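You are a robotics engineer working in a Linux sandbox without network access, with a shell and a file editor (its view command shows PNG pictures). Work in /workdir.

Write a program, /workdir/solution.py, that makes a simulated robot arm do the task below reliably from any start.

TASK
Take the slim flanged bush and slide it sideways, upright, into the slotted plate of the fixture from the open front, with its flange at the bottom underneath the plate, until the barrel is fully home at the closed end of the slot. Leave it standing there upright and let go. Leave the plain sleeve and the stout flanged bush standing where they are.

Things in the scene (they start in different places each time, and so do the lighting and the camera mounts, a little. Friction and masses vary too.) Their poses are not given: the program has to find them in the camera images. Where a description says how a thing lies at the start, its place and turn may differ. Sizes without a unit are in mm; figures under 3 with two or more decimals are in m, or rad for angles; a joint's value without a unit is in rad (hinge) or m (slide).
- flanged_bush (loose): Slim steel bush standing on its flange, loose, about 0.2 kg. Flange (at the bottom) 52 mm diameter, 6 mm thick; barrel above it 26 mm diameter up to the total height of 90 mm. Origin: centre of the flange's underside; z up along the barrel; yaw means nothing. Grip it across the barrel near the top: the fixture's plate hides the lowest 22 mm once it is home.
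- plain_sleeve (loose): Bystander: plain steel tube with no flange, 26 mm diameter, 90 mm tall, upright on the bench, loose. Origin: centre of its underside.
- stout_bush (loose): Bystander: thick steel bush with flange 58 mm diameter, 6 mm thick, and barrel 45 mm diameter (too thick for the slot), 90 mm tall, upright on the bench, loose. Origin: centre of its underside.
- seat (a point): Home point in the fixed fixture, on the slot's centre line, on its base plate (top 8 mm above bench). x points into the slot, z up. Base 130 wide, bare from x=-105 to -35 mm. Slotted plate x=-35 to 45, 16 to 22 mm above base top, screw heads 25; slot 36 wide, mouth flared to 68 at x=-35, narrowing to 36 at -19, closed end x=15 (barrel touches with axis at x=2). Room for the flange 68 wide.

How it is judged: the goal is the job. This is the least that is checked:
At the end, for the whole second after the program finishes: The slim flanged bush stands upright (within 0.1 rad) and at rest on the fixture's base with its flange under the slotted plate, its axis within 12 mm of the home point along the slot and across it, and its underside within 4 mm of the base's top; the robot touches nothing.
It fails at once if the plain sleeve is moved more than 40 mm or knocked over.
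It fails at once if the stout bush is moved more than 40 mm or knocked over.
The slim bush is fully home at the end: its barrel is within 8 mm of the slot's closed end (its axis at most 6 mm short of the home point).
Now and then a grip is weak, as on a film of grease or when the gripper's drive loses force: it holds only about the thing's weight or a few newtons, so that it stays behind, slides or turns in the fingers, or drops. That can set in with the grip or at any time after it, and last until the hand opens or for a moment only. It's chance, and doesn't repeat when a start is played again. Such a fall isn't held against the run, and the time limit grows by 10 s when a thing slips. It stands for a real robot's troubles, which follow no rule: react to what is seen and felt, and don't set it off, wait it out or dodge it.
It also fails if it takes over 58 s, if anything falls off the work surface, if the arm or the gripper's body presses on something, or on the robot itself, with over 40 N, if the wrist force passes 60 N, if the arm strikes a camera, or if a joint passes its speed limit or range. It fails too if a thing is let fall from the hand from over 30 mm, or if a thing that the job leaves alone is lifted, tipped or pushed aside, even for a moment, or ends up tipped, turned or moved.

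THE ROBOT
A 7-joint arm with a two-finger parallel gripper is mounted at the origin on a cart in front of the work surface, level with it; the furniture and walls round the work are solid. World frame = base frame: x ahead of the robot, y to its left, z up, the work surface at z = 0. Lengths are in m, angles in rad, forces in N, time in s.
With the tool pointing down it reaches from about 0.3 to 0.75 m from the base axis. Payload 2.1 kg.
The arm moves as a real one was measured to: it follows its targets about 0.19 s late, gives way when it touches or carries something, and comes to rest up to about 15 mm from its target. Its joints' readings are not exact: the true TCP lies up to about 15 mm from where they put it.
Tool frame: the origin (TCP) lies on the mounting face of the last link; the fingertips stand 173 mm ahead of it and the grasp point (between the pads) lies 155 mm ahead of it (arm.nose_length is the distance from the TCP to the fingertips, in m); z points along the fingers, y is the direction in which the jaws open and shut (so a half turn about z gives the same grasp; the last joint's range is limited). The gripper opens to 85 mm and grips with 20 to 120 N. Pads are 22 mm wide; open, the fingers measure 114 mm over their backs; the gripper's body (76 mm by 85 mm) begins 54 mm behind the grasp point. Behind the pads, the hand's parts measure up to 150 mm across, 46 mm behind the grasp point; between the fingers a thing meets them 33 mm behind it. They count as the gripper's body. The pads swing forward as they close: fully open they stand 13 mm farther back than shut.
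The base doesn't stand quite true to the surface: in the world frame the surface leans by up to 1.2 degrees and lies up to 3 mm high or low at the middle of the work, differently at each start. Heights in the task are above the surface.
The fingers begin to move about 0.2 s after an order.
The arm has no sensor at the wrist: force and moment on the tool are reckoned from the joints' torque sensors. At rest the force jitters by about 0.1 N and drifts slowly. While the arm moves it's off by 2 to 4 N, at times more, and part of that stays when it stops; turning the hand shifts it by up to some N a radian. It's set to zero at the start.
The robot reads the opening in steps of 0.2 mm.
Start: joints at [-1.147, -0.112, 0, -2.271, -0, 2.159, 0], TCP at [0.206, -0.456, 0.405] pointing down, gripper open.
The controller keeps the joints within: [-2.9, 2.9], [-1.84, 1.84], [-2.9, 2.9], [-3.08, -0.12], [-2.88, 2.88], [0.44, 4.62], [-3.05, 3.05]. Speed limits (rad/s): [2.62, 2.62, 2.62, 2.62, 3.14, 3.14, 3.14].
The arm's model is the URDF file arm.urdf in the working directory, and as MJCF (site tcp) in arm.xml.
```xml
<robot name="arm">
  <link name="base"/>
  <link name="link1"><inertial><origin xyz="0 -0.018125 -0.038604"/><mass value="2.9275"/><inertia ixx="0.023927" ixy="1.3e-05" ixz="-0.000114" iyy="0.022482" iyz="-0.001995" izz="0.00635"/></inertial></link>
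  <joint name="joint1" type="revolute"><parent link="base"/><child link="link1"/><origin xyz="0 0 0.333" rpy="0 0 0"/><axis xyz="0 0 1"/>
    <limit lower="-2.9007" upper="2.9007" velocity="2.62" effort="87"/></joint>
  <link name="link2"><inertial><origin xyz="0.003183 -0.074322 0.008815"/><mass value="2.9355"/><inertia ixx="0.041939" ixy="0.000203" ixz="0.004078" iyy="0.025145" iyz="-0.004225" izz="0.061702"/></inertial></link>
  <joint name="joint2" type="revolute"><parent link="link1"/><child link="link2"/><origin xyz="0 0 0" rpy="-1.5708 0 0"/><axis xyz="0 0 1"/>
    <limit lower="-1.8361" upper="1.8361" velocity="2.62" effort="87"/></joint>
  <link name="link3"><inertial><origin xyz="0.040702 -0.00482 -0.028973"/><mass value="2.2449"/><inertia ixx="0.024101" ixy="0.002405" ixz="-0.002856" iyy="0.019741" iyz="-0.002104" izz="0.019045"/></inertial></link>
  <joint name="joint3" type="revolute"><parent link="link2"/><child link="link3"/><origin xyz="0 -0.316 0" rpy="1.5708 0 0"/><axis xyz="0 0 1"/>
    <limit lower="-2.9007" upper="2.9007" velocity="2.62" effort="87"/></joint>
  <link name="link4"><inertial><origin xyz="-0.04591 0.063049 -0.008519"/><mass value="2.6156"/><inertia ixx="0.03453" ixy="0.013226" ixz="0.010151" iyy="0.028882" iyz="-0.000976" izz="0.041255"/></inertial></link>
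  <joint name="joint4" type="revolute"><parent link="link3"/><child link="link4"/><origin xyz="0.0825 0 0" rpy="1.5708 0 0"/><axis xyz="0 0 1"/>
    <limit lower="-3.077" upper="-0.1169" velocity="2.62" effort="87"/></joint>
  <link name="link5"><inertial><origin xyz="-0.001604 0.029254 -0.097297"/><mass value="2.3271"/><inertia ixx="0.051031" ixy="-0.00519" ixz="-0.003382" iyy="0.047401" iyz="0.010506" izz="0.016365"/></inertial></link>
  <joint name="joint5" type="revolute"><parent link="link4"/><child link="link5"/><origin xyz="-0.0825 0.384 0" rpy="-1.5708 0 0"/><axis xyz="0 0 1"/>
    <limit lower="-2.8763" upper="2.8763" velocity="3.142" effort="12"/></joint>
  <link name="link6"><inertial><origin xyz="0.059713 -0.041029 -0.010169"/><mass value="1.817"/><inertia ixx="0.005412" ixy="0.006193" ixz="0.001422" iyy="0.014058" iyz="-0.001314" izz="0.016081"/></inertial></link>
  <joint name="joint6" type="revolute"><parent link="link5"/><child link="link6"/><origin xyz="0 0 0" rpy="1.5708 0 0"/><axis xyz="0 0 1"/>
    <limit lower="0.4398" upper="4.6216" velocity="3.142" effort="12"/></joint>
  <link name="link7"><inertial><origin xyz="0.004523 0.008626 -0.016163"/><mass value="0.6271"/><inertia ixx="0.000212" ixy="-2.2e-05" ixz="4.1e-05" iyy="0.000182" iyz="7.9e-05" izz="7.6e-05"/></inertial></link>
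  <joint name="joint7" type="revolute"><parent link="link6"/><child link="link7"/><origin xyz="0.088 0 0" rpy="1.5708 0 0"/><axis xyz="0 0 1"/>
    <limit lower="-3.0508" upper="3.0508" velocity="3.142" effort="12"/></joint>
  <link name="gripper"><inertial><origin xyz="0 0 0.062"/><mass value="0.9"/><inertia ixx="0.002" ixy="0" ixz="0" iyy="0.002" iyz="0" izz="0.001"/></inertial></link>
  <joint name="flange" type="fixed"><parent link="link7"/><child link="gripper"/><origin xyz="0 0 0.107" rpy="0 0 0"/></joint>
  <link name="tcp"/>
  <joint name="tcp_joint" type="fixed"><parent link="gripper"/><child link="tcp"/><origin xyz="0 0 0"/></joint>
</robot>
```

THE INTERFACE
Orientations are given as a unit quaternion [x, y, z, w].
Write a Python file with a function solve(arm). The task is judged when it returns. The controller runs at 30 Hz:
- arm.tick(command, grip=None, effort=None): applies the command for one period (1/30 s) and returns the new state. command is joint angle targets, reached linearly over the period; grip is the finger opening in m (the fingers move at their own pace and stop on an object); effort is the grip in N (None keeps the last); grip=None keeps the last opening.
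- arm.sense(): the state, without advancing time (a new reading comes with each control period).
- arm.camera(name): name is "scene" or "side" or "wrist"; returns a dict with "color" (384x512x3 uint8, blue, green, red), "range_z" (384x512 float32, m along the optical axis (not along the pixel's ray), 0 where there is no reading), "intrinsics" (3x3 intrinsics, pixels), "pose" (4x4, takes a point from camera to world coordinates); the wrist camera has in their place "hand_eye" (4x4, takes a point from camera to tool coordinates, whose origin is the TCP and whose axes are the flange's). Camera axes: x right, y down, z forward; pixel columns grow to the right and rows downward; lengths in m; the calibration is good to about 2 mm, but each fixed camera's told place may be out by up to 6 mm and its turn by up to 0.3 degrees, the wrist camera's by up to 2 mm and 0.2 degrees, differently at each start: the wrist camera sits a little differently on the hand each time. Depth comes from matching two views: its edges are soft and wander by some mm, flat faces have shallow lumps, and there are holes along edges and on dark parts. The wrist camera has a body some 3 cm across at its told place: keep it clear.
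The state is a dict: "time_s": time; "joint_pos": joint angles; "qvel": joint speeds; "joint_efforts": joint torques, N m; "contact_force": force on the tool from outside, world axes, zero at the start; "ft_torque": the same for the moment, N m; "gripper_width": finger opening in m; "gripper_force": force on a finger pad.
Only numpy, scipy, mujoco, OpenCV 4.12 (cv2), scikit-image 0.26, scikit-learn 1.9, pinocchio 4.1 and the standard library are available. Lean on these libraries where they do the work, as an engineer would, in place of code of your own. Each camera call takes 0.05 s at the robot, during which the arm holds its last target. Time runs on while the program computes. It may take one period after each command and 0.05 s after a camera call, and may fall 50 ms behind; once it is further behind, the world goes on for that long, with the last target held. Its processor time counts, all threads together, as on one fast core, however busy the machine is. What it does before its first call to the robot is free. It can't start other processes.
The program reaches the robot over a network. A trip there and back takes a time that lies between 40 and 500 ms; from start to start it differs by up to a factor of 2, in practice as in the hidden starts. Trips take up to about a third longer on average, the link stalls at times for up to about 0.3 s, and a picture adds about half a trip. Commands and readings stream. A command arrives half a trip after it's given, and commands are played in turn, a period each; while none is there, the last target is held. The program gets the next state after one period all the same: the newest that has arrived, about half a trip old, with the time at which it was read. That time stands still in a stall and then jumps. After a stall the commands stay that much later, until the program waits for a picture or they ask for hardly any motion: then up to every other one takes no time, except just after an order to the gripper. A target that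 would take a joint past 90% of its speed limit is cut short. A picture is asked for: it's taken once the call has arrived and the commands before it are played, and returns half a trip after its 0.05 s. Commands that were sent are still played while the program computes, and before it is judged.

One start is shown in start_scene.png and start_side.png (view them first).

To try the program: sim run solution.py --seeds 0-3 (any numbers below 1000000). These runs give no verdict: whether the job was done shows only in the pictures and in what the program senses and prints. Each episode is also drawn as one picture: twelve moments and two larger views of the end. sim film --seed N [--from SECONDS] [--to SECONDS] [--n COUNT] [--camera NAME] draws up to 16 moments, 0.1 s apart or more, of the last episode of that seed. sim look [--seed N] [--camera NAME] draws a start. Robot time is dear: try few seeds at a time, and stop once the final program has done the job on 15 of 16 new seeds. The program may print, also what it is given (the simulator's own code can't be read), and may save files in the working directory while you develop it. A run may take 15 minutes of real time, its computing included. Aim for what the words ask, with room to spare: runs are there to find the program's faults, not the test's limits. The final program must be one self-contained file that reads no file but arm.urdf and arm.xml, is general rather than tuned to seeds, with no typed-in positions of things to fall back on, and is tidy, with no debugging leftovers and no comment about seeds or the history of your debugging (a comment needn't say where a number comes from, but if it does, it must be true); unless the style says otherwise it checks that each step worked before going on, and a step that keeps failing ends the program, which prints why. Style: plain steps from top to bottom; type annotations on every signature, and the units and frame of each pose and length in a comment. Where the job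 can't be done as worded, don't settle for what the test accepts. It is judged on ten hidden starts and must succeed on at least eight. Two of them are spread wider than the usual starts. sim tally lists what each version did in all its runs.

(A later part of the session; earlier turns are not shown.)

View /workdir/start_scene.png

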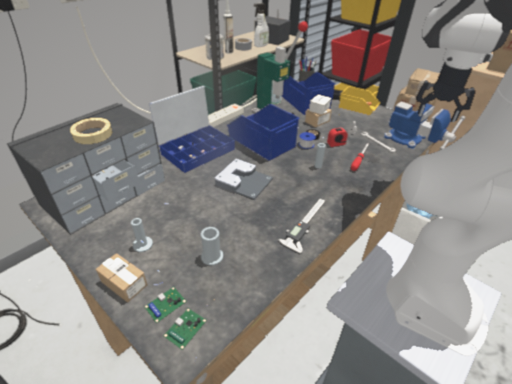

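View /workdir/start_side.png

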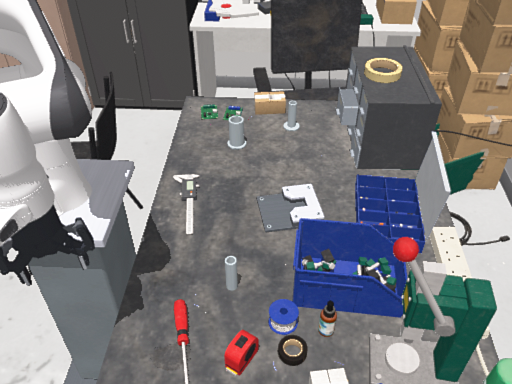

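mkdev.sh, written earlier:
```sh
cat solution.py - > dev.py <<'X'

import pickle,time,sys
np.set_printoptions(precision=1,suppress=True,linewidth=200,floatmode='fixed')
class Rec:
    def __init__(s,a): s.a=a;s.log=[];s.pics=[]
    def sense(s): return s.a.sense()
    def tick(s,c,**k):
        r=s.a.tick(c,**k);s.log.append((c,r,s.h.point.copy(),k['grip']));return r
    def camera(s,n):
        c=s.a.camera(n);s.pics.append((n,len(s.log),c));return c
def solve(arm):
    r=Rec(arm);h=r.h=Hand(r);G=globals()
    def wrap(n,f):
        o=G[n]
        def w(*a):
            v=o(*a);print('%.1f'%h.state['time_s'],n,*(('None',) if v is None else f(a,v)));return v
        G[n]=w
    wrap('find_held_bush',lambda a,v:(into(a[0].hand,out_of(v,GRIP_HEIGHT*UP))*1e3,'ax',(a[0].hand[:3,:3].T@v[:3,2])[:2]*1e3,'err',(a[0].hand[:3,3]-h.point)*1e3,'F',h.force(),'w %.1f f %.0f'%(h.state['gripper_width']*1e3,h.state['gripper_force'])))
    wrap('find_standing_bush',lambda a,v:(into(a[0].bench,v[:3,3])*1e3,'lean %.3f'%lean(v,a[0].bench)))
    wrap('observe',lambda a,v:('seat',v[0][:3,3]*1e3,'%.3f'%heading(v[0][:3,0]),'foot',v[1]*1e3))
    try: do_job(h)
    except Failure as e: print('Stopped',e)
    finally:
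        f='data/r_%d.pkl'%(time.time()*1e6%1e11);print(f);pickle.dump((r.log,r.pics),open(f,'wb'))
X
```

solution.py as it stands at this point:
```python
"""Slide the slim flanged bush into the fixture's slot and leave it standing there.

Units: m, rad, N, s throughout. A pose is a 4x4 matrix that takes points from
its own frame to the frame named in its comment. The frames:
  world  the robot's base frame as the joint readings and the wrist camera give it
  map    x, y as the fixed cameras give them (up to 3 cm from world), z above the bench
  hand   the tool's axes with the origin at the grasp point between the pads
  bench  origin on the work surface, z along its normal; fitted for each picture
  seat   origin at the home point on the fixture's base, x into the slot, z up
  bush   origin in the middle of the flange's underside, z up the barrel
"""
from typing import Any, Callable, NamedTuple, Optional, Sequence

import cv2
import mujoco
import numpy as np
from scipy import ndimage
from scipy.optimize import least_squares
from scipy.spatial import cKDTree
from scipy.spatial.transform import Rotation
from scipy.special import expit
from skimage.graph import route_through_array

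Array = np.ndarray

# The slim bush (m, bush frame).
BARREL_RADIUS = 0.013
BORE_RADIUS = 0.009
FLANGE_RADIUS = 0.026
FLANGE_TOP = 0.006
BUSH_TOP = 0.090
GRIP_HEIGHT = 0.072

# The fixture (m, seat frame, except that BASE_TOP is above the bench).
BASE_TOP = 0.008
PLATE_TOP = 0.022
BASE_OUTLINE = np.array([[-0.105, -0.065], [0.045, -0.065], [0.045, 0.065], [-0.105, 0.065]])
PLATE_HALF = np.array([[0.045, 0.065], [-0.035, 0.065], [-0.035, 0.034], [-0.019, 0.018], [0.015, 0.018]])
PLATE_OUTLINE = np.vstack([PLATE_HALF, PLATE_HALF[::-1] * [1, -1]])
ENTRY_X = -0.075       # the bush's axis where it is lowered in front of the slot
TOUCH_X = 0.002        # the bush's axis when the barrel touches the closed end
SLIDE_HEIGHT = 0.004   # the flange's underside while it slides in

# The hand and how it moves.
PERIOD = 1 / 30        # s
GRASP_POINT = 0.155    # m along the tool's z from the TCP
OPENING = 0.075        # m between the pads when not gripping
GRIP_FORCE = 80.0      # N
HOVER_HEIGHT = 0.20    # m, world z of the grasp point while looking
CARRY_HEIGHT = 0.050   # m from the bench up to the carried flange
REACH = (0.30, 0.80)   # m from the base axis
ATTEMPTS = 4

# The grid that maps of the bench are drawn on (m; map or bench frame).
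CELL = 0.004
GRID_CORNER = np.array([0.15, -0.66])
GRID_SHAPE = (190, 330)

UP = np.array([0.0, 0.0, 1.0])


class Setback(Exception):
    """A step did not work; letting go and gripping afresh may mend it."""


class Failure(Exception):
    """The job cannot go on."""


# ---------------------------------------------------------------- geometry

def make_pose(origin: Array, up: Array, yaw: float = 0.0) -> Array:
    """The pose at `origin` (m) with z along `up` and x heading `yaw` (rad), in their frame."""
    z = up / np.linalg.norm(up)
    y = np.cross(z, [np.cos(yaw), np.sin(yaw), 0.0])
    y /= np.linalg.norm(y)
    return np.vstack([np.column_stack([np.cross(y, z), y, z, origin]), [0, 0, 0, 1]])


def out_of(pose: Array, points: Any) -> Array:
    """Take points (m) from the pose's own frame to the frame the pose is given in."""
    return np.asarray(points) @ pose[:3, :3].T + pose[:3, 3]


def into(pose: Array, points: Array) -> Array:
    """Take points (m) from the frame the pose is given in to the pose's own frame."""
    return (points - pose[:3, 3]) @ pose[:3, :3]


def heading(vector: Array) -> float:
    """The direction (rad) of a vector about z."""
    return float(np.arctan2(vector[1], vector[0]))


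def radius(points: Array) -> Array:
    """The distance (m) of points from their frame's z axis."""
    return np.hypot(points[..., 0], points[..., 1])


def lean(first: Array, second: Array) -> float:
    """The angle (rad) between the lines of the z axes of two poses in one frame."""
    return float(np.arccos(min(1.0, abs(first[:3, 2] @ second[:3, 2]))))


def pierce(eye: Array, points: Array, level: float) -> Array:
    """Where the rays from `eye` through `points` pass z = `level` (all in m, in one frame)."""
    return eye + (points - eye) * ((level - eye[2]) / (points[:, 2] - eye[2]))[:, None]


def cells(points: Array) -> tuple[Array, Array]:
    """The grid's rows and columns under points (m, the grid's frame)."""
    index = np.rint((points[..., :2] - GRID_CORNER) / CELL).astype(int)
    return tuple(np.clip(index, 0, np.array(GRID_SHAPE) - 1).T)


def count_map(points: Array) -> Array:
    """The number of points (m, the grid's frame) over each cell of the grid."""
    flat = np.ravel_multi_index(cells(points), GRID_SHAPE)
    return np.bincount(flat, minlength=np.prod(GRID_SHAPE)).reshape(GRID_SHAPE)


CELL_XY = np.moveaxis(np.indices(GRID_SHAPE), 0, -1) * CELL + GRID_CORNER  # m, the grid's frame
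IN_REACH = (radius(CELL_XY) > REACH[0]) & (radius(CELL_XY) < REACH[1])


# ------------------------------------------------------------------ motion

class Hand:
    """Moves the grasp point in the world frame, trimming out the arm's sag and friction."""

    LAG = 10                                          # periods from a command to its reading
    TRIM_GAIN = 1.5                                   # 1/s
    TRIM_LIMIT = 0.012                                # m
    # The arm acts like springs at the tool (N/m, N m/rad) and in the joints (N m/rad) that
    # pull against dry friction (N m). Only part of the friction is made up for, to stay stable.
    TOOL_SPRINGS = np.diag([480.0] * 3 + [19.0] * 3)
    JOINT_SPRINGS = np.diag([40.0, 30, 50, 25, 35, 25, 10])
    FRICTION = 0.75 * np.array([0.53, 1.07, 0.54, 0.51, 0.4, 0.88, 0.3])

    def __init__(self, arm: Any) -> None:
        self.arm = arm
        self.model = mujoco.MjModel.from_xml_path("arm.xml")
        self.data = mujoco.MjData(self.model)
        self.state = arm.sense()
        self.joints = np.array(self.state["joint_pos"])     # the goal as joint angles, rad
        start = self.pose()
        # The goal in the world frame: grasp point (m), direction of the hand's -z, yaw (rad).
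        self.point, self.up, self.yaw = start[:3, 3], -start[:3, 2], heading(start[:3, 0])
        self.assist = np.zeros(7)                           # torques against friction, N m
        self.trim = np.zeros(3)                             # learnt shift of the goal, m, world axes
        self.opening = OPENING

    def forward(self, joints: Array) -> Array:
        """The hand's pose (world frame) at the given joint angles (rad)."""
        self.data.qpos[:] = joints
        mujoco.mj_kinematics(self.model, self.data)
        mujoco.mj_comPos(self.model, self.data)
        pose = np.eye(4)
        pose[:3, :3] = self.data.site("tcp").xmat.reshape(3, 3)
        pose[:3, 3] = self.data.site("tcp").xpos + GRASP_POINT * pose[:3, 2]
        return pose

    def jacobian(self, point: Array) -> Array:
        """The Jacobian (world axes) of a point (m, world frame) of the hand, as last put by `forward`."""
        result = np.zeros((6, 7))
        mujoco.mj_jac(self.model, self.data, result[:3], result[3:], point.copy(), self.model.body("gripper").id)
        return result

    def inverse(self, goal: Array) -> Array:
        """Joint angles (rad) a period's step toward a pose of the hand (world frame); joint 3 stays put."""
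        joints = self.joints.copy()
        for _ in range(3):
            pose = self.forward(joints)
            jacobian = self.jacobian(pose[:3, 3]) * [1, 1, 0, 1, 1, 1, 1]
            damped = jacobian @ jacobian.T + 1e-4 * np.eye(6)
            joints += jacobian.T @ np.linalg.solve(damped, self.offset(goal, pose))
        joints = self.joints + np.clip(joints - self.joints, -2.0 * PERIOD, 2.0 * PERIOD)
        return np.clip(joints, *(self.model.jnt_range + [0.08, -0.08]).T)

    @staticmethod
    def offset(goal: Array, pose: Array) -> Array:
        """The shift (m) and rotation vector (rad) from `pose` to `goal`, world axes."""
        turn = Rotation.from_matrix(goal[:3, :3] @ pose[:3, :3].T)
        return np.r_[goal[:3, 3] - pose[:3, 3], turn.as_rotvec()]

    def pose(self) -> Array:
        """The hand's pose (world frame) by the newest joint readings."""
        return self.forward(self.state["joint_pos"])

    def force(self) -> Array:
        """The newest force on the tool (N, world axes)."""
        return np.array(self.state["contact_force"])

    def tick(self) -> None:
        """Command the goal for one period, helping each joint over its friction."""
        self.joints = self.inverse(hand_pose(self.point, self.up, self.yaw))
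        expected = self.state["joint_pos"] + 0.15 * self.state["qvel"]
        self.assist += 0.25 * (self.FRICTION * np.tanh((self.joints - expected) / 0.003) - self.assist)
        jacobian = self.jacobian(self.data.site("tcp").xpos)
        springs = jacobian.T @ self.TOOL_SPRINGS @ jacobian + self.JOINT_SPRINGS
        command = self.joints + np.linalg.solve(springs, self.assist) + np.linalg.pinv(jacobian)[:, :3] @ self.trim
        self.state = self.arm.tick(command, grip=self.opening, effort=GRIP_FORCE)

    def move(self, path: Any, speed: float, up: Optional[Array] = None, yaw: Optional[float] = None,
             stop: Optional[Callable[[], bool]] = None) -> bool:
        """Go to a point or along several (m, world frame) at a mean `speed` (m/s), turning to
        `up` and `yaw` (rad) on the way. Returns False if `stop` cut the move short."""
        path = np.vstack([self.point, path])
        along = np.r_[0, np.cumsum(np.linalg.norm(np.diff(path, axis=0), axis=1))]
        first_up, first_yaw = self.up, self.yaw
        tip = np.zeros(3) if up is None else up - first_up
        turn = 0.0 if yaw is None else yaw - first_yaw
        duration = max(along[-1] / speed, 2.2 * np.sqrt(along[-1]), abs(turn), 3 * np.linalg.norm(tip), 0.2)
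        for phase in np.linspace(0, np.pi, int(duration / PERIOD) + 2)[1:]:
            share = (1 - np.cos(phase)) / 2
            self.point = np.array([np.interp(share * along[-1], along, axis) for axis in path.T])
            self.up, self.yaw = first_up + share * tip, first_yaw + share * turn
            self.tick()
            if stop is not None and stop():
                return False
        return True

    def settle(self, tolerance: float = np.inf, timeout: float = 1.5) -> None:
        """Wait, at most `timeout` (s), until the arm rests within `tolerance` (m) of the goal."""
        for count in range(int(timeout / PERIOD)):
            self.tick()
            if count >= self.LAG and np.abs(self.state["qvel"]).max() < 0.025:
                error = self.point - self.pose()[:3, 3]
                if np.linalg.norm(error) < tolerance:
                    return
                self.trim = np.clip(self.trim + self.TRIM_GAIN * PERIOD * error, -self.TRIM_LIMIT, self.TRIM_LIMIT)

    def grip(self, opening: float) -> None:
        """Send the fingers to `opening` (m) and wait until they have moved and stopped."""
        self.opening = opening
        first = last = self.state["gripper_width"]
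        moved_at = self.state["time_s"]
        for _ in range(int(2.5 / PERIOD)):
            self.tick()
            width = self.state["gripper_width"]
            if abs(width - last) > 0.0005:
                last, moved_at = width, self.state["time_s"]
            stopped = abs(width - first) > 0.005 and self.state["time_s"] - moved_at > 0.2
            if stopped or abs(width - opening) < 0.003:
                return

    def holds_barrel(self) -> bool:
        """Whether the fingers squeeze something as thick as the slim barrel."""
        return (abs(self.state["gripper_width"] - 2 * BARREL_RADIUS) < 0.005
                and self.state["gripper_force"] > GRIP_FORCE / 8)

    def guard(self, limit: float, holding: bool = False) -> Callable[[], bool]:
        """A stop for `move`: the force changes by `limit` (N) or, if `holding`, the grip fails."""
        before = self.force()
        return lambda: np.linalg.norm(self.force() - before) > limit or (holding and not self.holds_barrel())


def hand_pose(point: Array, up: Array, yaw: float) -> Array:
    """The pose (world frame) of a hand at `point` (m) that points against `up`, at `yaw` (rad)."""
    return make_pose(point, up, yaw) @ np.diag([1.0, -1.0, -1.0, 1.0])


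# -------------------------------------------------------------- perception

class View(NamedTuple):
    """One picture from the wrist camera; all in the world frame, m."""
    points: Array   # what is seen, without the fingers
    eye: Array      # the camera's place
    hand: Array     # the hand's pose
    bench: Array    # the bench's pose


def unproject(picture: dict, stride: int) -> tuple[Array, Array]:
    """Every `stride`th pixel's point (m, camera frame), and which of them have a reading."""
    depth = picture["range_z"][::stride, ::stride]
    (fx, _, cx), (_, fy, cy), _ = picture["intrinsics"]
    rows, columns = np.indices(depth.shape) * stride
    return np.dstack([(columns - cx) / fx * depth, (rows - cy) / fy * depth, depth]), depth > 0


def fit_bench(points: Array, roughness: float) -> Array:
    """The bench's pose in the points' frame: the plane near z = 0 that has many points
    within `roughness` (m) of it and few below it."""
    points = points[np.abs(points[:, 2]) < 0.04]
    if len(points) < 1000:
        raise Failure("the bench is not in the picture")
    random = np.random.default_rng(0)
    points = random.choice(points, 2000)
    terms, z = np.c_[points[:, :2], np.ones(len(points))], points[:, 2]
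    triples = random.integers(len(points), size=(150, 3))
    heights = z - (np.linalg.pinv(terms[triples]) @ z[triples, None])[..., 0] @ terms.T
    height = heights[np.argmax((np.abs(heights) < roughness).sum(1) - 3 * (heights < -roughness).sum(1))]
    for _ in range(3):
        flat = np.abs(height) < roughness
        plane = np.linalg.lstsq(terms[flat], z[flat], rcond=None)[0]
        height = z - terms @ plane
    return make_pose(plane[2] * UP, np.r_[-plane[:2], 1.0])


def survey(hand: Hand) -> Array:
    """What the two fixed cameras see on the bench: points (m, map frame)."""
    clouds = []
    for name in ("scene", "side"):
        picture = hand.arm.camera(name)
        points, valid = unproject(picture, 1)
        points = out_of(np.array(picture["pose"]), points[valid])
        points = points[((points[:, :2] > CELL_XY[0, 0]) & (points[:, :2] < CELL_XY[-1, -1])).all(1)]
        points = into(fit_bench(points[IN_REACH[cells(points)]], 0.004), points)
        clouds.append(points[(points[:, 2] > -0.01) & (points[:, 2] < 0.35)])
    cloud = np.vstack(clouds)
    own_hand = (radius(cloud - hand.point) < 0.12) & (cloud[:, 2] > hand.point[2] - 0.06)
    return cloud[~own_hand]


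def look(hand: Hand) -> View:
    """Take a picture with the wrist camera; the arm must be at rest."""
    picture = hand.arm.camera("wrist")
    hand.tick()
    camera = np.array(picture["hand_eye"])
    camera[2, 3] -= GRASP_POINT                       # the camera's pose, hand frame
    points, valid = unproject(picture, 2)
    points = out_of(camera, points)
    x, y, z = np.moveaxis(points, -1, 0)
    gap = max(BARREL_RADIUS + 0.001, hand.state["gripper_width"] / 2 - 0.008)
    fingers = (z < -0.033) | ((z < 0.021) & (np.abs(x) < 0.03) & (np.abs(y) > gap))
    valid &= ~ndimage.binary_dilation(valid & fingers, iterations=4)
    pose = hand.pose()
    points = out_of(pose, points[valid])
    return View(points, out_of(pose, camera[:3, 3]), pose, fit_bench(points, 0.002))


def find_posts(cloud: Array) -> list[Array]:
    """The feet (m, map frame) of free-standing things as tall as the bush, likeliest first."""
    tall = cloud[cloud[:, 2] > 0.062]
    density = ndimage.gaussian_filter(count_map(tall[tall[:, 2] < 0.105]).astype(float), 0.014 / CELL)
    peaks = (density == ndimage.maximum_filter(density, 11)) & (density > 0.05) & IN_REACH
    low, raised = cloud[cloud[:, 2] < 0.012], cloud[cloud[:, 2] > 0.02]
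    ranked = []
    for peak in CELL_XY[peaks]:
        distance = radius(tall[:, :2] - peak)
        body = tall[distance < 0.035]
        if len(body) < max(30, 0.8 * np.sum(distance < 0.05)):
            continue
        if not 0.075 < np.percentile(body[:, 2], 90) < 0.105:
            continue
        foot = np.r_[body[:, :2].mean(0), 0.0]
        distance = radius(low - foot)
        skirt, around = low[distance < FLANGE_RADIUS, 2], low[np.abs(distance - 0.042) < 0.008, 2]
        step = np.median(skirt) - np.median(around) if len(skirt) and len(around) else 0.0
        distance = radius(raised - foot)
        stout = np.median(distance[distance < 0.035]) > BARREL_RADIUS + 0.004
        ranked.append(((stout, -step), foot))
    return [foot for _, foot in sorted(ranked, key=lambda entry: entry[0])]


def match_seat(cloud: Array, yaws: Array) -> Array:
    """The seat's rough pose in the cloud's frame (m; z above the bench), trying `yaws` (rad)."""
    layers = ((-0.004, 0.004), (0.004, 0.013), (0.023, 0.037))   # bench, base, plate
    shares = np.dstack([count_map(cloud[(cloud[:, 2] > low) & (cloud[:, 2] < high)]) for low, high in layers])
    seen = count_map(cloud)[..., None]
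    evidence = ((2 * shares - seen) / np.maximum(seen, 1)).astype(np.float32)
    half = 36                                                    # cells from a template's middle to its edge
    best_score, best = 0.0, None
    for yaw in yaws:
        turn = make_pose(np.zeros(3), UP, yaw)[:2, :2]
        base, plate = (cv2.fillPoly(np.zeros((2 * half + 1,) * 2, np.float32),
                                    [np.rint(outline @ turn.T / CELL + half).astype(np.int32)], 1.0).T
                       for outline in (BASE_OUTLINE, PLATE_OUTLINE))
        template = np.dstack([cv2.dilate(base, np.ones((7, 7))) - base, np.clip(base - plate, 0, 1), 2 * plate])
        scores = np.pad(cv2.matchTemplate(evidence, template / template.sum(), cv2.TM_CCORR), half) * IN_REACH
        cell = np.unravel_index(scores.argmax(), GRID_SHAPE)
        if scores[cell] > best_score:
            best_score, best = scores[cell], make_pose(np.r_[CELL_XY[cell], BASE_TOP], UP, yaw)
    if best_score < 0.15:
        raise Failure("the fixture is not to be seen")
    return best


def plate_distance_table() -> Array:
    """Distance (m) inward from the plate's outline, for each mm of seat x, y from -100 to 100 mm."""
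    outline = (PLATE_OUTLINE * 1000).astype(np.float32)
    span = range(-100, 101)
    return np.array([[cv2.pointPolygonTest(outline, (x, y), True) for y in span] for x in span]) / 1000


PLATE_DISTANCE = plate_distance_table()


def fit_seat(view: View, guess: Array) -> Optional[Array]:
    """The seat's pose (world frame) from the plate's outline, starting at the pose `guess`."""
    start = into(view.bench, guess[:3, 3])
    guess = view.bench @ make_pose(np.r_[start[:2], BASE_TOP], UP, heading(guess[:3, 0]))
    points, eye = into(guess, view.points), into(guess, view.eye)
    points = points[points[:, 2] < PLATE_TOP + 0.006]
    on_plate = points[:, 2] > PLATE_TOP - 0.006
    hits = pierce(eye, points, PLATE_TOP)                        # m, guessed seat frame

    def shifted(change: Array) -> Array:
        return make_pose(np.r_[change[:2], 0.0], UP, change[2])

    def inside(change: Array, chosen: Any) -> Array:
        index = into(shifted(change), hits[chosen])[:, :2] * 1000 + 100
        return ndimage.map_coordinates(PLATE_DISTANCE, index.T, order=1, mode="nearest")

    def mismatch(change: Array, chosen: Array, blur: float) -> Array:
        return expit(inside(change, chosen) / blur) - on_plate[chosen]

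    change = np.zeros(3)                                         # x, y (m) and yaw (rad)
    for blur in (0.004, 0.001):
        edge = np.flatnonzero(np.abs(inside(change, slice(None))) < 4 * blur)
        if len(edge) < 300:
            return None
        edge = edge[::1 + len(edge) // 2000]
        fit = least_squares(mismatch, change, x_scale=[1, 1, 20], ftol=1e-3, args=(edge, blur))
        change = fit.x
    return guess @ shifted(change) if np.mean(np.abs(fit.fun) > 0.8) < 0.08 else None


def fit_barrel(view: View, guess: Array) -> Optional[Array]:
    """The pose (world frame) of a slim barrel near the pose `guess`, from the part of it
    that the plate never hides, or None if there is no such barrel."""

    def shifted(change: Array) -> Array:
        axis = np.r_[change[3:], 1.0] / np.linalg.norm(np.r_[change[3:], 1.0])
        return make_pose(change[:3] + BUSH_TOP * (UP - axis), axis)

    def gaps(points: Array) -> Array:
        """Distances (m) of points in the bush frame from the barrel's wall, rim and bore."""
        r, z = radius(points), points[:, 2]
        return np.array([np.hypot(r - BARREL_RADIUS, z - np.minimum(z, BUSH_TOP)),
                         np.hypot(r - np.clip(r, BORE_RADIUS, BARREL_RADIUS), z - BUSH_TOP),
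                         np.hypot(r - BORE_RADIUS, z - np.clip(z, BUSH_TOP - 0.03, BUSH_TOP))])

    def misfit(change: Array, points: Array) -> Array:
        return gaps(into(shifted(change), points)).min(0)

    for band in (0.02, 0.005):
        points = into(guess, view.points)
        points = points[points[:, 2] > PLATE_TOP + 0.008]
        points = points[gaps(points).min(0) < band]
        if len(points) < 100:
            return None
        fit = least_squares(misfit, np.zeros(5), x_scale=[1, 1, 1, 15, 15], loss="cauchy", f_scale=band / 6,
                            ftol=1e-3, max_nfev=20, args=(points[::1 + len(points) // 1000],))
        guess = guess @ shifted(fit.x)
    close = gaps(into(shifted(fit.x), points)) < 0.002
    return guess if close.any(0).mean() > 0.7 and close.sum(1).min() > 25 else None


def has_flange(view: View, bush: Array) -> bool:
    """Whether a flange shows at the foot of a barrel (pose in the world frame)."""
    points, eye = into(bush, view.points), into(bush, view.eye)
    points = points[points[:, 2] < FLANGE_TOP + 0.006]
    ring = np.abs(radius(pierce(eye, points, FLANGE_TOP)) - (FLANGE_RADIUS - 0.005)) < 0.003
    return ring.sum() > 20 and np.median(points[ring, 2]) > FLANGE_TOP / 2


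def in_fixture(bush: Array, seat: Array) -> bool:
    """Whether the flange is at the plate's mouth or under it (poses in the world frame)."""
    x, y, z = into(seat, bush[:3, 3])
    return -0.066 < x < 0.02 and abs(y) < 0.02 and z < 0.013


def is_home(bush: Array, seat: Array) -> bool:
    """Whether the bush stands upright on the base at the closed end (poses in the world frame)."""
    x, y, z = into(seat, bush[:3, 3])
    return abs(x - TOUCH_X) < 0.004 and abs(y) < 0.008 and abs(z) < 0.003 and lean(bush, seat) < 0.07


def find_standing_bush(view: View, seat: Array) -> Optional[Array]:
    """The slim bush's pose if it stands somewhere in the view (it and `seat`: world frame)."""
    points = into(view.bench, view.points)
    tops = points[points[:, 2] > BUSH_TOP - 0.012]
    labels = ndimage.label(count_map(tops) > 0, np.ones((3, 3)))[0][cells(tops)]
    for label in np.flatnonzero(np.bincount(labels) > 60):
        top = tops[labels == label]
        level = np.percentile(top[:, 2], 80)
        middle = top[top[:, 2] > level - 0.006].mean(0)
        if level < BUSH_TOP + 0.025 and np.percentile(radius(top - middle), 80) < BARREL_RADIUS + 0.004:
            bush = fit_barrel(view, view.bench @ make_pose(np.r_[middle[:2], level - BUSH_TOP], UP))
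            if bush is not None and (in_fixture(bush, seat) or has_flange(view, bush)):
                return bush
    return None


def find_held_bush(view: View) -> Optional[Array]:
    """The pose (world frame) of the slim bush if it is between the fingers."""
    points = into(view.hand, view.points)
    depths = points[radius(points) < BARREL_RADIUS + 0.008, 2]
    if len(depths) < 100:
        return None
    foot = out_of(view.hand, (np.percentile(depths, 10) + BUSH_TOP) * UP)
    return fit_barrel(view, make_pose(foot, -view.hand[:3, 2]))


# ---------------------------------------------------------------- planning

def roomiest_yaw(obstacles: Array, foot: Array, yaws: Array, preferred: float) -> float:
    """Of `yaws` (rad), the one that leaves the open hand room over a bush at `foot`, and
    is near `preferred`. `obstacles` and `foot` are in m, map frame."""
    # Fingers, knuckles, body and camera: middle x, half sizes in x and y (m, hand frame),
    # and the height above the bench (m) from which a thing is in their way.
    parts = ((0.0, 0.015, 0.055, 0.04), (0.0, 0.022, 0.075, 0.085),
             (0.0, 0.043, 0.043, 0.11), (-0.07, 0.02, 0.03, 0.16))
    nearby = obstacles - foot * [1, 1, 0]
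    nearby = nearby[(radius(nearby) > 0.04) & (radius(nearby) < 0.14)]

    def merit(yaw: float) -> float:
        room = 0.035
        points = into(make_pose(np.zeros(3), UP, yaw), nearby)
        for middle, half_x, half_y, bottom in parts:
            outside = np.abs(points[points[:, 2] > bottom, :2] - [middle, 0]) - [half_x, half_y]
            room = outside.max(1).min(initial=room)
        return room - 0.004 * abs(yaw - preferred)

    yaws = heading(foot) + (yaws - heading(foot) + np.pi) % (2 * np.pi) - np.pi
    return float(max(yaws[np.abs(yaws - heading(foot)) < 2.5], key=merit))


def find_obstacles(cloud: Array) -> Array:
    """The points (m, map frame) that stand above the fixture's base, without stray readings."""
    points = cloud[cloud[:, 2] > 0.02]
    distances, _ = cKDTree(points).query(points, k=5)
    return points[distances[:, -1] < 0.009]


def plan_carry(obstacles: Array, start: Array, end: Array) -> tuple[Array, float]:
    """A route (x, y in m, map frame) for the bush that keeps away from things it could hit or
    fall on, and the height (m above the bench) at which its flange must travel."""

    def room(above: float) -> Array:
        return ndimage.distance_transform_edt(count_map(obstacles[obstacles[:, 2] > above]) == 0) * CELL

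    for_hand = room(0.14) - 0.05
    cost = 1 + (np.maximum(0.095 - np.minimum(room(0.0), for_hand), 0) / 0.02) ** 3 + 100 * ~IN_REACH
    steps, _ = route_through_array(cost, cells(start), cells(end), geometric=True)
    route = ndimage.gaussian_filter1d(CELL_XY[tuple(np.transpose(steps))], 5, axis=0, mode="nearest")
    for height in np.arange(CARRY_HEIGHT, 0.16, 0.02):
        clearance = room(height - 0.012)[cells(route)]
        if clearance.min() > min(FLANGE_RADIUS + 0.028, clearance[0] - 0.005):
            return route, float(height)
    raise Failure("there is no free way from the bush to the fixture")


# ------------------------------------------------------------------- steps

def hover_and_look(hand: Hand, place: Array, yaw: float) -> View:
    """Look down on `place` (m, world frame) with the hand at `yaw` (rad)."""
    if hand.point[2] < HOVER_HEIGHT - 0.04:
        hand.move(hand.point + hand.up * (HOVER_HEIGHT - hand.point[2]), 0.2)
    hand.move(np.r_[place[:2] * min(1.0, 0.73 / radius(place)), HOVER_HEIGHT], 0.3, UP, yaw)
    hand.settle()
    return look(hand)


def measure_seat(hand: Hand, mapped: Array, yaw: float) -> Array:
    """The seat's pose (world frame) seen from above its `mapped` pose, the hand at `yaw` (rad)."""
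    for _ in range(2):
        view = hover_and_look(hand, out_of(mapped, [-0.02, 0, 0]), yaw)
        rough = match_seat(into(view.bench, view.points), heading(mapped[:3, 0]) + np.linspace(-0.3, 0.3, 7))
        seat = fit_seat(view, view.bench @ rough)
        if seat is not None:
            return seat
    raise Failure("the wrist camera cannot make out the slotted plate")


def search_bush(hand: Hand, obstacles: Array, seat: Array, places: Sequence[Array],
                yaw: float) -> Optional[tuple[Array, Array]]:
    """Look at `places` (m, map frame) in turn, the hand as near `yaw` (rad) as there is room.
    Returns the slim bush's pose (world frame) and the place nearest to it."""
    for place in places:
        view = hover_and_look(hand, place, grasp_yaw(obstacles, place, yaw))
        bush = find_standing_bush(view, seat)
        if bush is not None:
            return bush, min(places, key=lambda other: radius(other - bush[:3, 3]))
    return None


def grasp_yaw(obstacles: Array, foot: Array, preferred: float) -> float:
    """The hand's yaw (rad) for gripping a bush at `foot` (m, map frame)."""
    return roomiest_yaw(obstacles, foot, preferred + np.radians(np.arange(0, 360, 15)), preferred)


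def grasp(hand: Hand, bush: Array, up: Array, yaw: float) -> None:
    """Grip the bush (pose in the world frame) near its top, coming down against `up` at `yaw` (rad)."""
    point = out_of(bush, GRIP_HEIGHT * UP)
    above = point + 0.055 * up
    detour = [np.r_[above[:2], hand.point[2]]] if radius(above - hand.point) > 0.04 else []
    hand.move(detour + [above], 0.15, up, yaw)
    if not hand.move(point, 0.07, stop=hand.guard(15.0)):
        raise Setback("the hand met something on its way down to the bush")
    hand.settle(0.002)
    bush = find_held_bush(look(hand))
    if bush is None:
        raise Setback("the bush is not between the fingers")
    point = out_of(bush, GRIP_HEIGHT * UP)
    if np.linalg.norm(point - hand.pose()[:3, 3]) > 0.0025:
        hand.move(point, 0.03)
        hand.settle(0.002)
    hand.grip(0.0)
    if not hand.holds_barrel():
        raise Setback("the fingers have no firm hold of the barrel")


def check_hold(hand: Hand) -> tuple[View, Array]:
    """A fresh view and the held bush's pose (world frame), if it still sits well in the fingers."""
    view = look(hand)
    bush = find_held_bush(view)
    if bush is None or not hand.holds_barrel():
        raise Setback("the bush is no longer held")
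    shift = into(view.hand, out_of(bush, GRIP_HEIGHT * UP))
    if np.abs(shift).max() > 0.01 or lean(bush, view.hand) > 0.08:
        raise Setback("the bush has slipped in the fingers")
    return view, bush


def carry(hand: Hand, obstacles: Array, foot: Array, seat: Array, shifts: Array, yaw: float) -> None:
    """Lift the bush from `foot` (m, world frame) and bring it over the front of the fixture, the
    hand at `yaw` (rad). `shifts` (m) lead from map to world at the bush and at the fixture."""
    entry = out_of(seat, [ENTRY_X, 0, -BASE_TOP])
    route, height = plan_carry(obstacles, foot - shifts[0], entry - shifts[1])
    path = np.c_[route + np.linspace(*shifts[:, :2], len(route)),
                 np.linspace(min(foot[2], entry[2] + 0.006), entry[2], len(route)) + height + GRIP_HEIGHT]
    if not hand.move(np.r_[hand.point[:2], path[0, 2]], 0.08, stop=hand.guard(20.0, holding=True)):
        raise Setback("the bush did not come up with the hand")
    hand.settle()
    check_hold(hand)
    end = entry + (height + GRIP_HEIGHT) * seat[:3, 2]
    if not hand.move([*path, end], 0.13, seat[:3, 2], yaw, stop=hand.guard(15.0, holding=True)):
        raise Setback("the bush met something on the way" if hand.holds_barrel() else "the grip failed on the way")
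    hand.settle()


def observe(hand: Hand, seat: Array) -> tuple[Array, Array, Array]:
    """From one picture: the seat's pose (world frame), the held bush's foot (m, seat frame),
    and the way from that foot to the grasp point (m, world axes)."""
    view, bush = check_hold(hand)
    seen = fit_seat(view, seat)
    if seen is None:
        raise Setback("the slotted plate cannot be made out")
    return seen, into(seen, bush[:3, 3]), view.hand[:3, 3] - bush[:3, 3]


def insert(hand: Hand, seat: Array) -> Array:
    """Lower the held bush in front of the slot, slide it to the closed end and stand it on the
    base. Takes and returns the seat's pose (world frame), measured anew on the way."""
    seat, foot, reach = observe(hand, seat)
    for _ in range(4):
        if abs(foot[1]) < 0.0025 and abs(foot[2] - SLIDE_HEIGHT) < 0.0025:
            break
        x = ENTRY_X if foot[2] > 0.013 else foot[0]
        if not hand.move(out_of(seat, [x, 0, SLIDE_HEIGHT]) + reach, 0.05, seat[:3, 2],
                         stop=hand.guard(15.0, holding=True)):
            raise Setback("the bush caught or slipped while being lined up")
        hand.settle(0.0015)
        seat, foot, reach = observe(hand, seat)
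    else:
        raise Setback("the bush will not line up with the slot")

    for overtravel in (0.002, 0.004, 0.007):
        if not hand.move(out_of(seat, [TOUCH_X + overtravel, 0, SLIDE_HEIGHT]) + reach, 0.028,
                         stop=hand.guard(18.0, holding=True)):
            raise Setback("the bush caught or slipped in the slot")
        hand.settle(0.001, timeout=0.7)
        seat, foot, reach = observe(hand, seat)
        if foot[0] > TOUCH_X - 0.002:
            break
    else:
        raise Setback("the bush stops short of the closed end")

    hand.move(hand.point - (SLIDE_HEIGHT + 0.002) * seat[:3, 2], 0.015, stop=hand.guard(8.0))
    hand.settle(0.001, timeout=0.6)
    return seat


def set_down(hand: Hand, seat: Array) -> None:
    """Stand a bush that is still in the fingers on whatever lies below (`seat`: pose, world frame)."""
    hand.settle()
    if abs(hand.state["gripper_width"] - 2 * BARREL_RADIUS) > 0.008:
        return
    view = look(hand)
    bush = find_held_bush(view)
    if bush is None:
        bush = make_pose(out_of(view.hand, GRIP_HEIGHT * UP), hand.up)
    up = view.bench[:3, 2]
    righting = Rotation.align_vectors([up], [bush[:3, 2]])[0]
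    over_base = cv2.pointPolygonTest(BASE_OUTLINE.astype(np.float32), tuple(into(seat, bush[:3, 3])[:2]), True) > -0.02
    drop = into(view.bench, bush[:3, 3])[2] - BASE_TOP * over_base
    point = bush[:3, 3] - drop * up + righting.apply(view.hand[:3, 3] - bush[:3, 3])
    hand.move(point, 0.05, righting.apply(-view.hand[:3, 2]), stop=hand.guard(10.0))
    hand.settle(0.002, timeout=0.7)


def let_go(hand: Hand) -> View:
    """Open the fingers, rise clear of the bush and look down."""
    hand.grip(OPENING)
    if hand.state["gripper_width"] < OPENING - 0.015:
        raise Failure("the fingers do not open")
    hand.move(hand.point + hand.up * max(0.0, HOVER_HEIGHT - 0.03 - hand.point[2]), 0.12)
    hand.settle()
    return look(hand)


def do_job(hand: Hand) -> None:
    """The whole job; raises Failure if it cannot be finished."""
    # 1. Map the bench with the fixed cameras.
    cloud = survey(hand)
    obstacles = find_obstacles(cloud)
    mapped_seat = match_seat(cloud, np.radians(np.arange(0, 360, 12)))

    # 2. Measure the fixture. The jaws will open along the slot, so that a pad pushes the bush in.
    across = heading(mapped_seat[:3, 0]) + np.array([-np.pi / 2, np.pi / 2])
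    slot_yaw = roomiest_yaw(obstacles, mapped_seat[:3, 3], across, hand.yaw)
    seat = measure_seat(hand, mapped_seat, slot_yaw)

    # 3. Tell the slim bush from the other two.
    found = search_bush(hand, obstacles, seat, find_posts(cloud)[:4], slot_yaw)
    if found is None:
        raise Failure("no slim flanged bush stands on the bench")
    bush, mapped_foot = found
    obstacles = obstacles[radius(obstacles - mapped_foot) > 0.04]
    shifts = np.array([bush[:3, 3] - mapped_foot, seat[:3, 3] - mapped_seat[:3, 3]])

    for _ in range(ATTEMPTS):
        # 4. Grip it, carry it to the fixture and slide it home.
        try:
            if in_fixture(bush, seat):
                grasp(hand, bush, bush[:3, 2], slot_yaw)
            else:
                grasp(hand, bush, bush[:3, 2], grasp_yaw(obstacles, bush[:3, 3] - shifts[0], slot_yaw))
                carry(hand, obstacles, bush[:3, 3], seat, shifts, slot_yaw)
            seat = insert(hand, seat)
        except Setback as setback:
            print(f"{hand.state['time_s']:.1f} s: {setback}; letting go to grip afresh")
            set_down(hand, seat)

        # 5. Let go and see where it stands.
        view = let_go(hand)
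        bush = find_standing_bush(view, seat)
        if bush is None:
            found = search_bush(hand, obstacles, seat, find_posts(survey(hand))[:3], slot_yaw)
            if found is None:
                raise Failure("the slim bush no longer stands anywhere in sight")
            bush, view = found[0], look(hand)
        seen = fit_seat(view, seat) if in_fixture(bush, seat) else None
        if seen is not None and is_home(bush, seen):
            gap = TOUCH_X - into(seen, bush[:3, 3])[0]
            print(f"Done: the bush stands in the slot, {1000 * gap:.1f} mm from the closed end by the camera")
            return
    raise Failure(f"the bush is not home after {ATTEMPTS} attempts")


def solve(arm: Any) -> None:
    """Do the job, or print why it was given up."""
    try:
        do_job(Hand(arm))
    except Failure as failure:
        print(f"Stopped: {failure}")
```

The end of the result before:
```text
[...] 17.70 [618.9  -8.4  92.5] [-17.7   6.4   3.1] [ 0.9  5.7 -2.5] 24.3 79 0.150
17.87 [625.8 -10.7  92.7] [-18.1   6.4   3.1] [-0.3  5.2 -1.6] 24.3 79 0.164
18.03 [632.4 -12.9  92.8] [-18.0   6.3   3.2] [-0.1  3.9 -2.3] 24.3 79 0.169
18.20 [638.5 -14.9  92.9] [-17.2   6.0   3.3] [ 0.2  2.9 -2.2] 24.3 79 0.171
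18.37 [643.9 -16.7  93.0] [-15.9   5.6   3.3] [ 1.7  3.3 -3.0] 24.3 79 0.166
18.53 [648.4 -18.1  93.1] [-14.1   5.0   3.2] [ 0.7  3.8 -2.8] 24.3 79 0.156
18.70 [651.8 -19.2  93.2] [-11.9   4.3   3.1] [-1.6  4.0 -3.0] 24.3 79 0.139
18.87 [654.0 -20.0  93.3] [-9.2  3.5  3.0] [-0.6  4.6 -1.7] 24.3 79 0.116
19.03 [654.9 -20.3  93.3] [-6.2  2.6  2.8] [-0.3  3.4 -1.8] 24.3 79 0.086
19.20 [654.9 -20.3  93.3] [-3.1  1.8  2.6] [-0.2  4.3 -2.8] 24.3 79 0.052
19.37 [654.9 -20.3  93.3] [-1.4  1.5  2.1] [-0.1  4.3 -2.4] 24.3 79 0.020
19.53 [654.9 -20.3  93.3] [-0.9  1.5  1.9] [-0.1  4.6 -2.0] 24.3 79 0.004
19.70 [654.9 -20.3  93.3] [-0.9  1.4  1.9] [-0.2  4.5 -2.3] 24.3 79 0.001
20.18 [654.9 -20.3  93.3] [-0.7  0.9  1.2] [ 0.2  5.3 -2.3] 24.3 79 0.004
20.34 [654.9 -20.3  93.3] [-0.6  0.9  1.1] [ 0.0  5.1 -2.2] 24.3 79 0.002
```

```bash
cd /workdir; python - <<'E'
s=open('solution.py').read()
def rep(a,b):
    global s
    assert s.count(a)==1,a
    s=s.replace(a,b)
rep("SLIDE_HEIGHT = 0.004 ","SLIDE_HEIGHT = 0.003 ")
rep("TOUCH_X = 0.002 ","MOUTH_X = -0.030       # the bush's axis where the slot begins to narrow round the barrel\nTOUCH_X = 0.002 ")
rep("GRIP_HEIGHT = 0.072\n","GRIP_HEIGHT = 0.072\nBUSH_WEIGHT = 2.0      # N\n")
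rep('''        command = self.joints + np.linalg.solve(springs, self.assist) + np''','''        torques = self.assist + jacobian[2] * BUSH_WEIGHT * self.holds_barrel()
        command = self.joints + np.linalg.solve(springs, torques) + np''')
rep("helping each joint over its friction.","making up for friction and the bush's weight.")
rep('''    detour = [np.r_[above[:2], hand.point[2]]] if radius(above - hand.point) > 0.04 else []
    hand.move(detour + [above], 0.15, up, yaw)
''','''    if radius(above - hand.point) > 0.04 or abs(yaw - hand.yaw) > 0.3:
        hand.move(np.r_[above[:2], hand.point[2]], 0.2, yaw=yaw)
    hand.move(above, 0.15, up, yaw)
''')
a=s.index('    seat, foot, reach = observe(hand, seat)\n    for _ in range(4)');b=s.index('def set_down')
s=s[:a]+'''    seat, foot, reach = observe(hand, seat)

    def bring_to(x: float, speed: float) -> tuple[Array, Array, Array]:
        """Move the foot to `x` (m, seat frame) on the centre line at `speed` (m/s), and observe."""
        point = out_of(seat, [x, 0, SLIDE_HEIGHT]) + reach
        if not hand.move(point, speed, seat[:3, 2], stop=hand.guard(15.0, holding=True)):
            raise Setback("the bush caught on the fixture" if hand.holds_barrel() else "the grip failed")
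        hand.settle(0.002, timeout=1.2)
        return observe(hand, seat)

    for _ in range(4):
        seat, foot, reach = bring_to(ENTRY_X if foot[2] > 0.013 else foot[0], 0.05)
        if abs(foot[1]) < 0.004 and abs(foot[2] - SLIDE_HEIGHT) < 0.0035:
            break
    else:
        raise Setback("the bush will not line up with the slot")

    if foot[0] < MOUTH_X - 0.01:
        seat, foot, reach = bring_to(MOUTH_X, 0.035)
    for overtravel in (0.002, 0.004, 0.007):
        seat, foot, reach = bring_to(TOUCH_X + overtravel, 0.025)
        if foot[0] > TOUCH_X - 0.002:
            break
    else:
        raise Setback("the bush stops short of the closed end")

    hand.move(out_of(seat, [TOUCH_X + overtravel, 0, -0.002]) + reach, 0.015, stop=hand.guard(8.0))
    hand.settle()
    return seat


'''+s[b:]
rep('''        raise Failure("the fingers do not open")
''','''        raise Failure("the fingers do not open")
    hand.trim = np.zeros(3)
''')
open('solution.py','w').write(s)
E
sh mkdev.sh; sim run dev.py --seeds 5-10
```

```text
seed 5: ran (25.2 s, 0.28 s of it while the program computed)
  peaks (forces smoothed over 0.04 s; joint_speed as a share of its limit): {'wrist_N': 2.96, 'joint_speed': 0.47}
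  printed:
    5.4 find_standing_bush [624.4 206.6   0.1] lean 0.014
    8.1 find_held_bush [-2.6  2.7 -1.1] ax [14.5 18.2] err [-0.2 -1.2 -0.6] F [ 2.2 -0.9 -0.4] w 75.1 f 0
    11.8 find_held_bush [ 0.4 -0.6  0.7] ax [9.8 1.8] err [-0.0 -0.3  2.2] F [ 2.0 -0.1 -2.1] w 24.3 f 78
    14.8 find_held_bush [ 0.4 -0.5  0.6] ax [14.2  3.2] err [-2.2  2.2  0.2] F [ 1.5 -0.2 -2.2] w 24.3 f 78
    14.8 observe seat [630.8 -51.6  12.9] -0.170 foot [-75.3  -0.7  40.9]
    16.2 find_held_bush [ 0.4 -0.4  0.6] ax [9.9 3.0] err [-1.1 -0.5 -0.6] F [ 2.4  0.1 -1.0] w 24.3 f 78
    16.2 observe seat [628.6 -50.4  12.7] -0.178 foot [-74.4  -2.5   2.5]
    18.9 find_held_bush [ 0.4 -0.6  0.6] ax [8.3 7.5] err [-0.4  0.5  0.2] F [ 2.2 -0.4 -2.3] w 24.3 f 78
    18.9 observe seat [630.9 -52.1  12.1] -0.169 foot [-31.7   1.9   3.9]
    21.0 find_held_bush [ 0.4 -0.5  0.6] ax [10.5  3.1] err [-1.5  0.7 -0.1] F [ 2.2 -1.4 -1.1] w 24.3 f 79
    21.0 observe seat [630.1 -52.6  11.9] -0.171 foot [2.4 1.2 3.1]
    23.8 find_standing_bush [632.8 -53.9   8.1] lean 0.010
    Done: the bush stands in the slot, -0.5 mm from the closed end by the camera
    data/r_18015687906.pkl
seed 6: ran (26.84 s, 0.31 s of it while the program computed)
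  peaks (forces smoothed over 0.04 s; joint_speed as a share of its limit): {'wrist_N': 3.74, 'joint_speed': 0.39}
  printed:
    6.2 find_standing_bush [510.2 216.3  -0.3] lean 0.015
    8.4 find_held_bush [-1.9  1.1 -1.9] ax [ 9.1 -2.7] err [-1.0  0.1 -1.5] F [ 0.6 -1.0  1.6] w 75.1 f 0
    12.1 find_held_bush [-0.0 -0.6  0.1] ax [ 6.7 -4.5] err [ 1.0 -0.3  2.8] F [ 0.6 -1.7 -1.8] w 24.3 f 78
    15.2 find_held_bush [-0.1 -0.6  0.2] ax [ 5.1 -1.7] err [-1.6  0.3  1.5] F [ 0.2 -1.6  0.2] w 24.3 f 78
    15.2 observe seat [689.2 -26.7  18.1] -0.095 foot [-74.7  -1.9  42.8]
    16.8 find_held_bush [-0.1 -0.6  0.1] ax [ 8.0 -4.7] err [-0.5 -0.8  0.5] F [ 0.9 -1.9 -0.8] w 24.3 f 78
    16.8 observe seat [687.5 -25.5  18.0] -0.101 foot [-74.4  -2.1   3.6]
    19.6 find_held_bush [-0.1 -0.6  0.2] ax [ 8.2 -3.2] err [-0.7  0.9  0.6] F [ 0.6 -1.8 -0.6] w 24.3 f 78
    19.6 observe seat [689.5 -27.0  17.0] -0.097 foot [-32.2   2.2   4.6]
    22.4 find_held_bush [-0.1 -0.5  0.3] ax [ 6.5 -4.3] err [-1.4  0.9  0.0] F [-1.4 -1.0 -0.8] w 24.3 f 78
    22.4 observe seat [689.2 -27.9  17.2] -0.095 foot [2.2 1.5 2.8]
    25.4 find_standing_bush [690.6 -30.8   7.8] lean 0.010
    Done: the bush stands in the slot, 0.4 mm from the closed end by the camera
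    data/r_18017246496.pkl
seed 7: ran (25.58 s, 0.27 s of it while the program computed)
  peaks (forces smoothed over 0.04 s; joint_speed as a share of its limit): {'wrist_N': 5.97, 'joint_speed': 0.52}
  printed:
    5.6 find_standing_bush [ 378.5 -236.9   -0.4] lean 0.014
    8.5 find_held_bush [-1.5  0.7 -0.4] ax [ 4.6 14.1] err [ 0.2  0.8 -0.6] F [ 0.9 -2.0  0.7] w 75.1 f 0
    10.8 find_held_bush [-1.9  0.5 -0.0] ax [2.4 9.6] err [ 2.7 -0.8  2.3] F [ 0.6 -1.4 -1.9] w 24.3 f 78
    14.7 find_held_bush [-1.8  0.6  0.0] ax [ 5.6 10.3] err [-0.6 -1.6 -0.3] F [-0.1 -2.0 -2.6] w 24.3 f 78
    14.7 observe seat [520.3  34.9  17.9] -0.216 foot [-72.8  -2.5  41.1]
    17.0 find_held_bush [-1.9  0.5 -0.1] ax [ 5.4 11.1] err [-0.6 -1.8 -0.1] F [ 0.3 -2.5 -1.8] w 24.3 f 78
    17.0 observe seat [518.5  37.1  17.6] -0.218 foot [-73.3  -3.9   3.3]
    19.0 find_held_bush [-1.9  0.4 -0.1] ax [ 5.1 10.3] err [-0.4  1.1  0.9] F [-1.3 -2.5 -2.0] w 24.3 f 78
    19.0 observe seat [520.1  34.6  17.1] -0.215 foot [-32.0   3.2   4.5]
    21.1 find_held_bush [-1.9  0.6 -0.1] ax [3.7 7.9] err [-0.8  1.2  1.0] F [-1.0 -2.0 -0.9] w 24.3 f 78
    21.1 observe seat [520.1  33.4  16.6] -0.215 foot [2.4 2.1 4.6]
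    24.1 find_standing_bush [521.9  30.7   7.8] lean 0.011
    Done: the bush stands in the slot, 0.3 mm from the closed end by the camera
    data/r_18016546425.pkl
seed 8: ran (28.02 s, 0.28 s of it while the program computed)
  peaks (forces smoothed over 0.04 s; joint_speed as a share of its limit): {'wrist_N': 4.01, 'joint_speed': 0.41}
  printed:
    6.0 find_standing_bush [493.0 275.9  -0.8] lean 0.002
    8.2 find_held_bush [-3.1  1.6 -0.8] ax [-5.2  2.3] err [-0.9 -0.2 -1.4] F [-0.5  1.5  1.5] w 75.1 f 0
    11.9 find_held_bush [-0.3  0.7 -0.1] ax [-4.0  3.0] err [ 0.6 -0.2  1.8] F [-0.5  1.0 -3.2] w 24.3 f 79
    16.1 find_held_bush [-0.4  0.7 -0.1] ax [-2.4 -2.9] err [-1.8  3.1 -0.1] F [-1.4  2.3 -2.7] w 24.3 f 78
    16.1 observe seat [585.0  77.9  17.0] 0.235 foot [-75.0   1.4  41.8]
    18.4 find_held_bush [-0.3  0.8 -0.1] ax [-2.1 -0.4] err [-1.0  0.5 -0.9] F [ 0.1  3.3 -2.8] w 24.3 f 78
    18.4 observe seat [583.1  77.9  16.7] 0.219 foot [-74.5  -0.8   2.5]
    21.3 find_held_bush [-0.3  0.7 -0.1] ax [-0.4 -1.6] err [-0.5 -0.8  0.3] F [-2.5  1.2 -2.0] w 24.3 f 78
    21.3 observe seat [585.2  77.8  15.9] 0.228 foot [-32.1   0.2   4.1]
    23.5 find_held_bush [-0.4  0.6  0.1] ax [-1.4 -1.6] err [-1.1 -1.2 -0.2] F [-2.2  1.8 -0.6] w 24.3 f 79
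    23.5 observe seat [585.5  77.1  15.8] 0.227 foot [ 2.5 -0.1  2.8]
    26.5 find_standing_bush [589.3  76.1   7.4] lean 0.012
    Done: the bush stands in the slot, -1.0 mm from the closed end by the camera
    data/r_18017711890.pkl
seed 9: ran (37.41 s, 0.23 s of it while the program computed)
  peaks (forces smoothed over 0.04 s; joint_speed as a share of its limit): {'wrist_N': 4.34, 'joint_speed': 0.39}
  printed:
    6.1 find_standing_bush [554.7 372.8  -0.7] lean 0.015
    9.1 find_held_bush [-5.1  4.7 -0.8] ax [-81.2  42.2] err [-0.1 -0.8 -0.6] F [-0.6 -1.3 -1.5] w 75.1 f 0
    12.9 find_held_bush [0.3 0.9 0.3] ax [-88.6   9.0] err [-1.5 -0.4  1.4] F [-0.7 -2.9 -2.9] w 24.3 f 79
    12.9 s: the bush has slipped in the fingers; letting go to grip afresh
    13.6 find_held_bush [-0.0  0.6  0.3] ax [-95.1   5.8] err [-1.5 -0.4  1.1] F [-0.9 -3.1 -3.0] w 24.3 f 79
    17.6 find_standing_bush [550.3 366.6  -0.3] lean 0.012
    19.6 find_held_bush [-2.0 -0.3 -3.4] ax [6.8 9.6] err [-1.4 -0.2 -1.2] F [ 0.7 -1.0 -1.5] w 75.1 f 0
    22.8 find_held_bush [-1.5 -0.8 -0.5] ax [ 4.6 -0.1] err [ 1.3 -1.1  1.6] F [-0.3 -1.2 -4.0] w 24.3 f 78
    26.6 find_held_bush [-1.6 -0.8 -0.5] ax [ 4.9 -5.0] err [-0.8 -1.2 -0.5] F [-2.0 -0.7 -3.1] w 24.3 f 78
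    26.6 observe seat [663.6  66.9  14.3] 0.226 foot [-74.1  -1.1  41.8]
    28.1 find_held_bush [-1.5 -0.9 -0.5] ax [6.1 1.5] err [-0.1  0.1 -1.4] F [ 0.4 -1.3 -3.6] w 24.3 f 78
    28.1 observe seat [661.4  67.4  14.2] 0.211 foot [-73.1  -1.8   1.7]
    30.8 find_held_bush [-1.5 -0.8 -0.6] ax [ 5.2 -2.4] err [-0.3 -0.8  0.4] F [-1.9 -1.7 -2.3] w 24.3 f 78
    30.8 observe seat [663.8  67.1  13.6] 0.227 foot [-32.5   0.4   4.0]
    33.0 find_held_bush [-1.6 -0.7 -0.6] ax [8.1 2.6] err [-1.6 -1.1 -0.1] F [-2.5 -1.1 -3.2] w 24.3 f 79
    33.0 observe seat [663.7  65.9  13.5] 0.221 foot [2.6 0.7 3.0]
    35.9 find_standing_bush [665.2  64.6   7.7] lean 0.013
    Done: the bush stands in the slot, 0.8 mm from the closed end by the camera
    data/r_18045490425.pkl
seed 10: ran (27.73 s, 0.28 s of it while the program computed)
  peaks (forces smoothed over 0.04 s; joint_speed as a share of its limit): {'wrist_N': 3.3, 'joint_speed': 0.5}
  printed:
    6.3 find_standing_bush [675.8 275.6  -0.7] lean 0.004
    8.5 find_held_bush [-2.4 -1.6 -0.4] ax [-1.2  0.2] err [-0.3  0.0 -0.7] F [-0.5 -2.0  1.6] w 75.1 f 0
    11.6 find_held_bush [-1.7  1.2  0.2] ax [-2.0 -4.6] err [ 1.2 -0.6  3.0] F [ 0.6 -2.2 -1.4] w 24.3 f 79
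    16.6 find_held_bush [-1.5  1.3  0.1] ax [-2.4 -9.1] err [0.5 2.2 0.4] F [-1.5  1.1 -1.7] w 24.3 f 78
    16.6 observe seat [ 569.5 -116.7   15.6] -0.274 foot [-75.4   1.7  42.3]
    18.2 find_held_bush [-1.6  1.2  0.1] ax [-2.6 -7.0] err [ 0.5  1.8 -0.5] F [-0.1  0.7 -1.5] w 24.3 f 78
    18.2 observe seat [ 568.3 -115.2   15.3] -0.282 foot [-73.8   0.2   2.8]
    20.9 find_held_bush [-1.6  1.3  0.2] ax [ -5.4 -10.3] err [-0.4  0.7  0.6] F [-1.7  1.0 -0.8] w 24.3 f 78
    20.9 observe seat [ 569.1 -117.3   14.5] -0.280 foot [-31.7   2.3   4.2]
    23.1 find_held_bush [-1.6  1.3  0.1] ax [-4.5 -7.3] err [-1.3  1.1  0.2] F [-1.5  1.3 -1.6] w 24.3 f 78
    23.1 observe seat [ 569.4 -117.9   14.6] -0.276 foot [2.0 1.2 3.2]
    26.2 find_standing_bush [ 572.0 -119.1    7.4] lean 0.010
    Done: the bush stands in the slot, -0.9 mm from the closed end by the camera
    data/r_18037811744.pkl
seed 5 drawn, picture: /workdir/pics/film_21_5.png
seed 6 drawn, picture: /workdir/pics/film_21_6.png
seed 7 drawn, picture: /workdir/pics/film_21_7.png
seed 8 drawn, picture: /workdir/pics/film_21_8.png
seed 9 drawn, picture: /workdir/pics/film_21_9.png
seed 10 drawn, picture: /workdir/pics/film_21_10.png
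6 run
```

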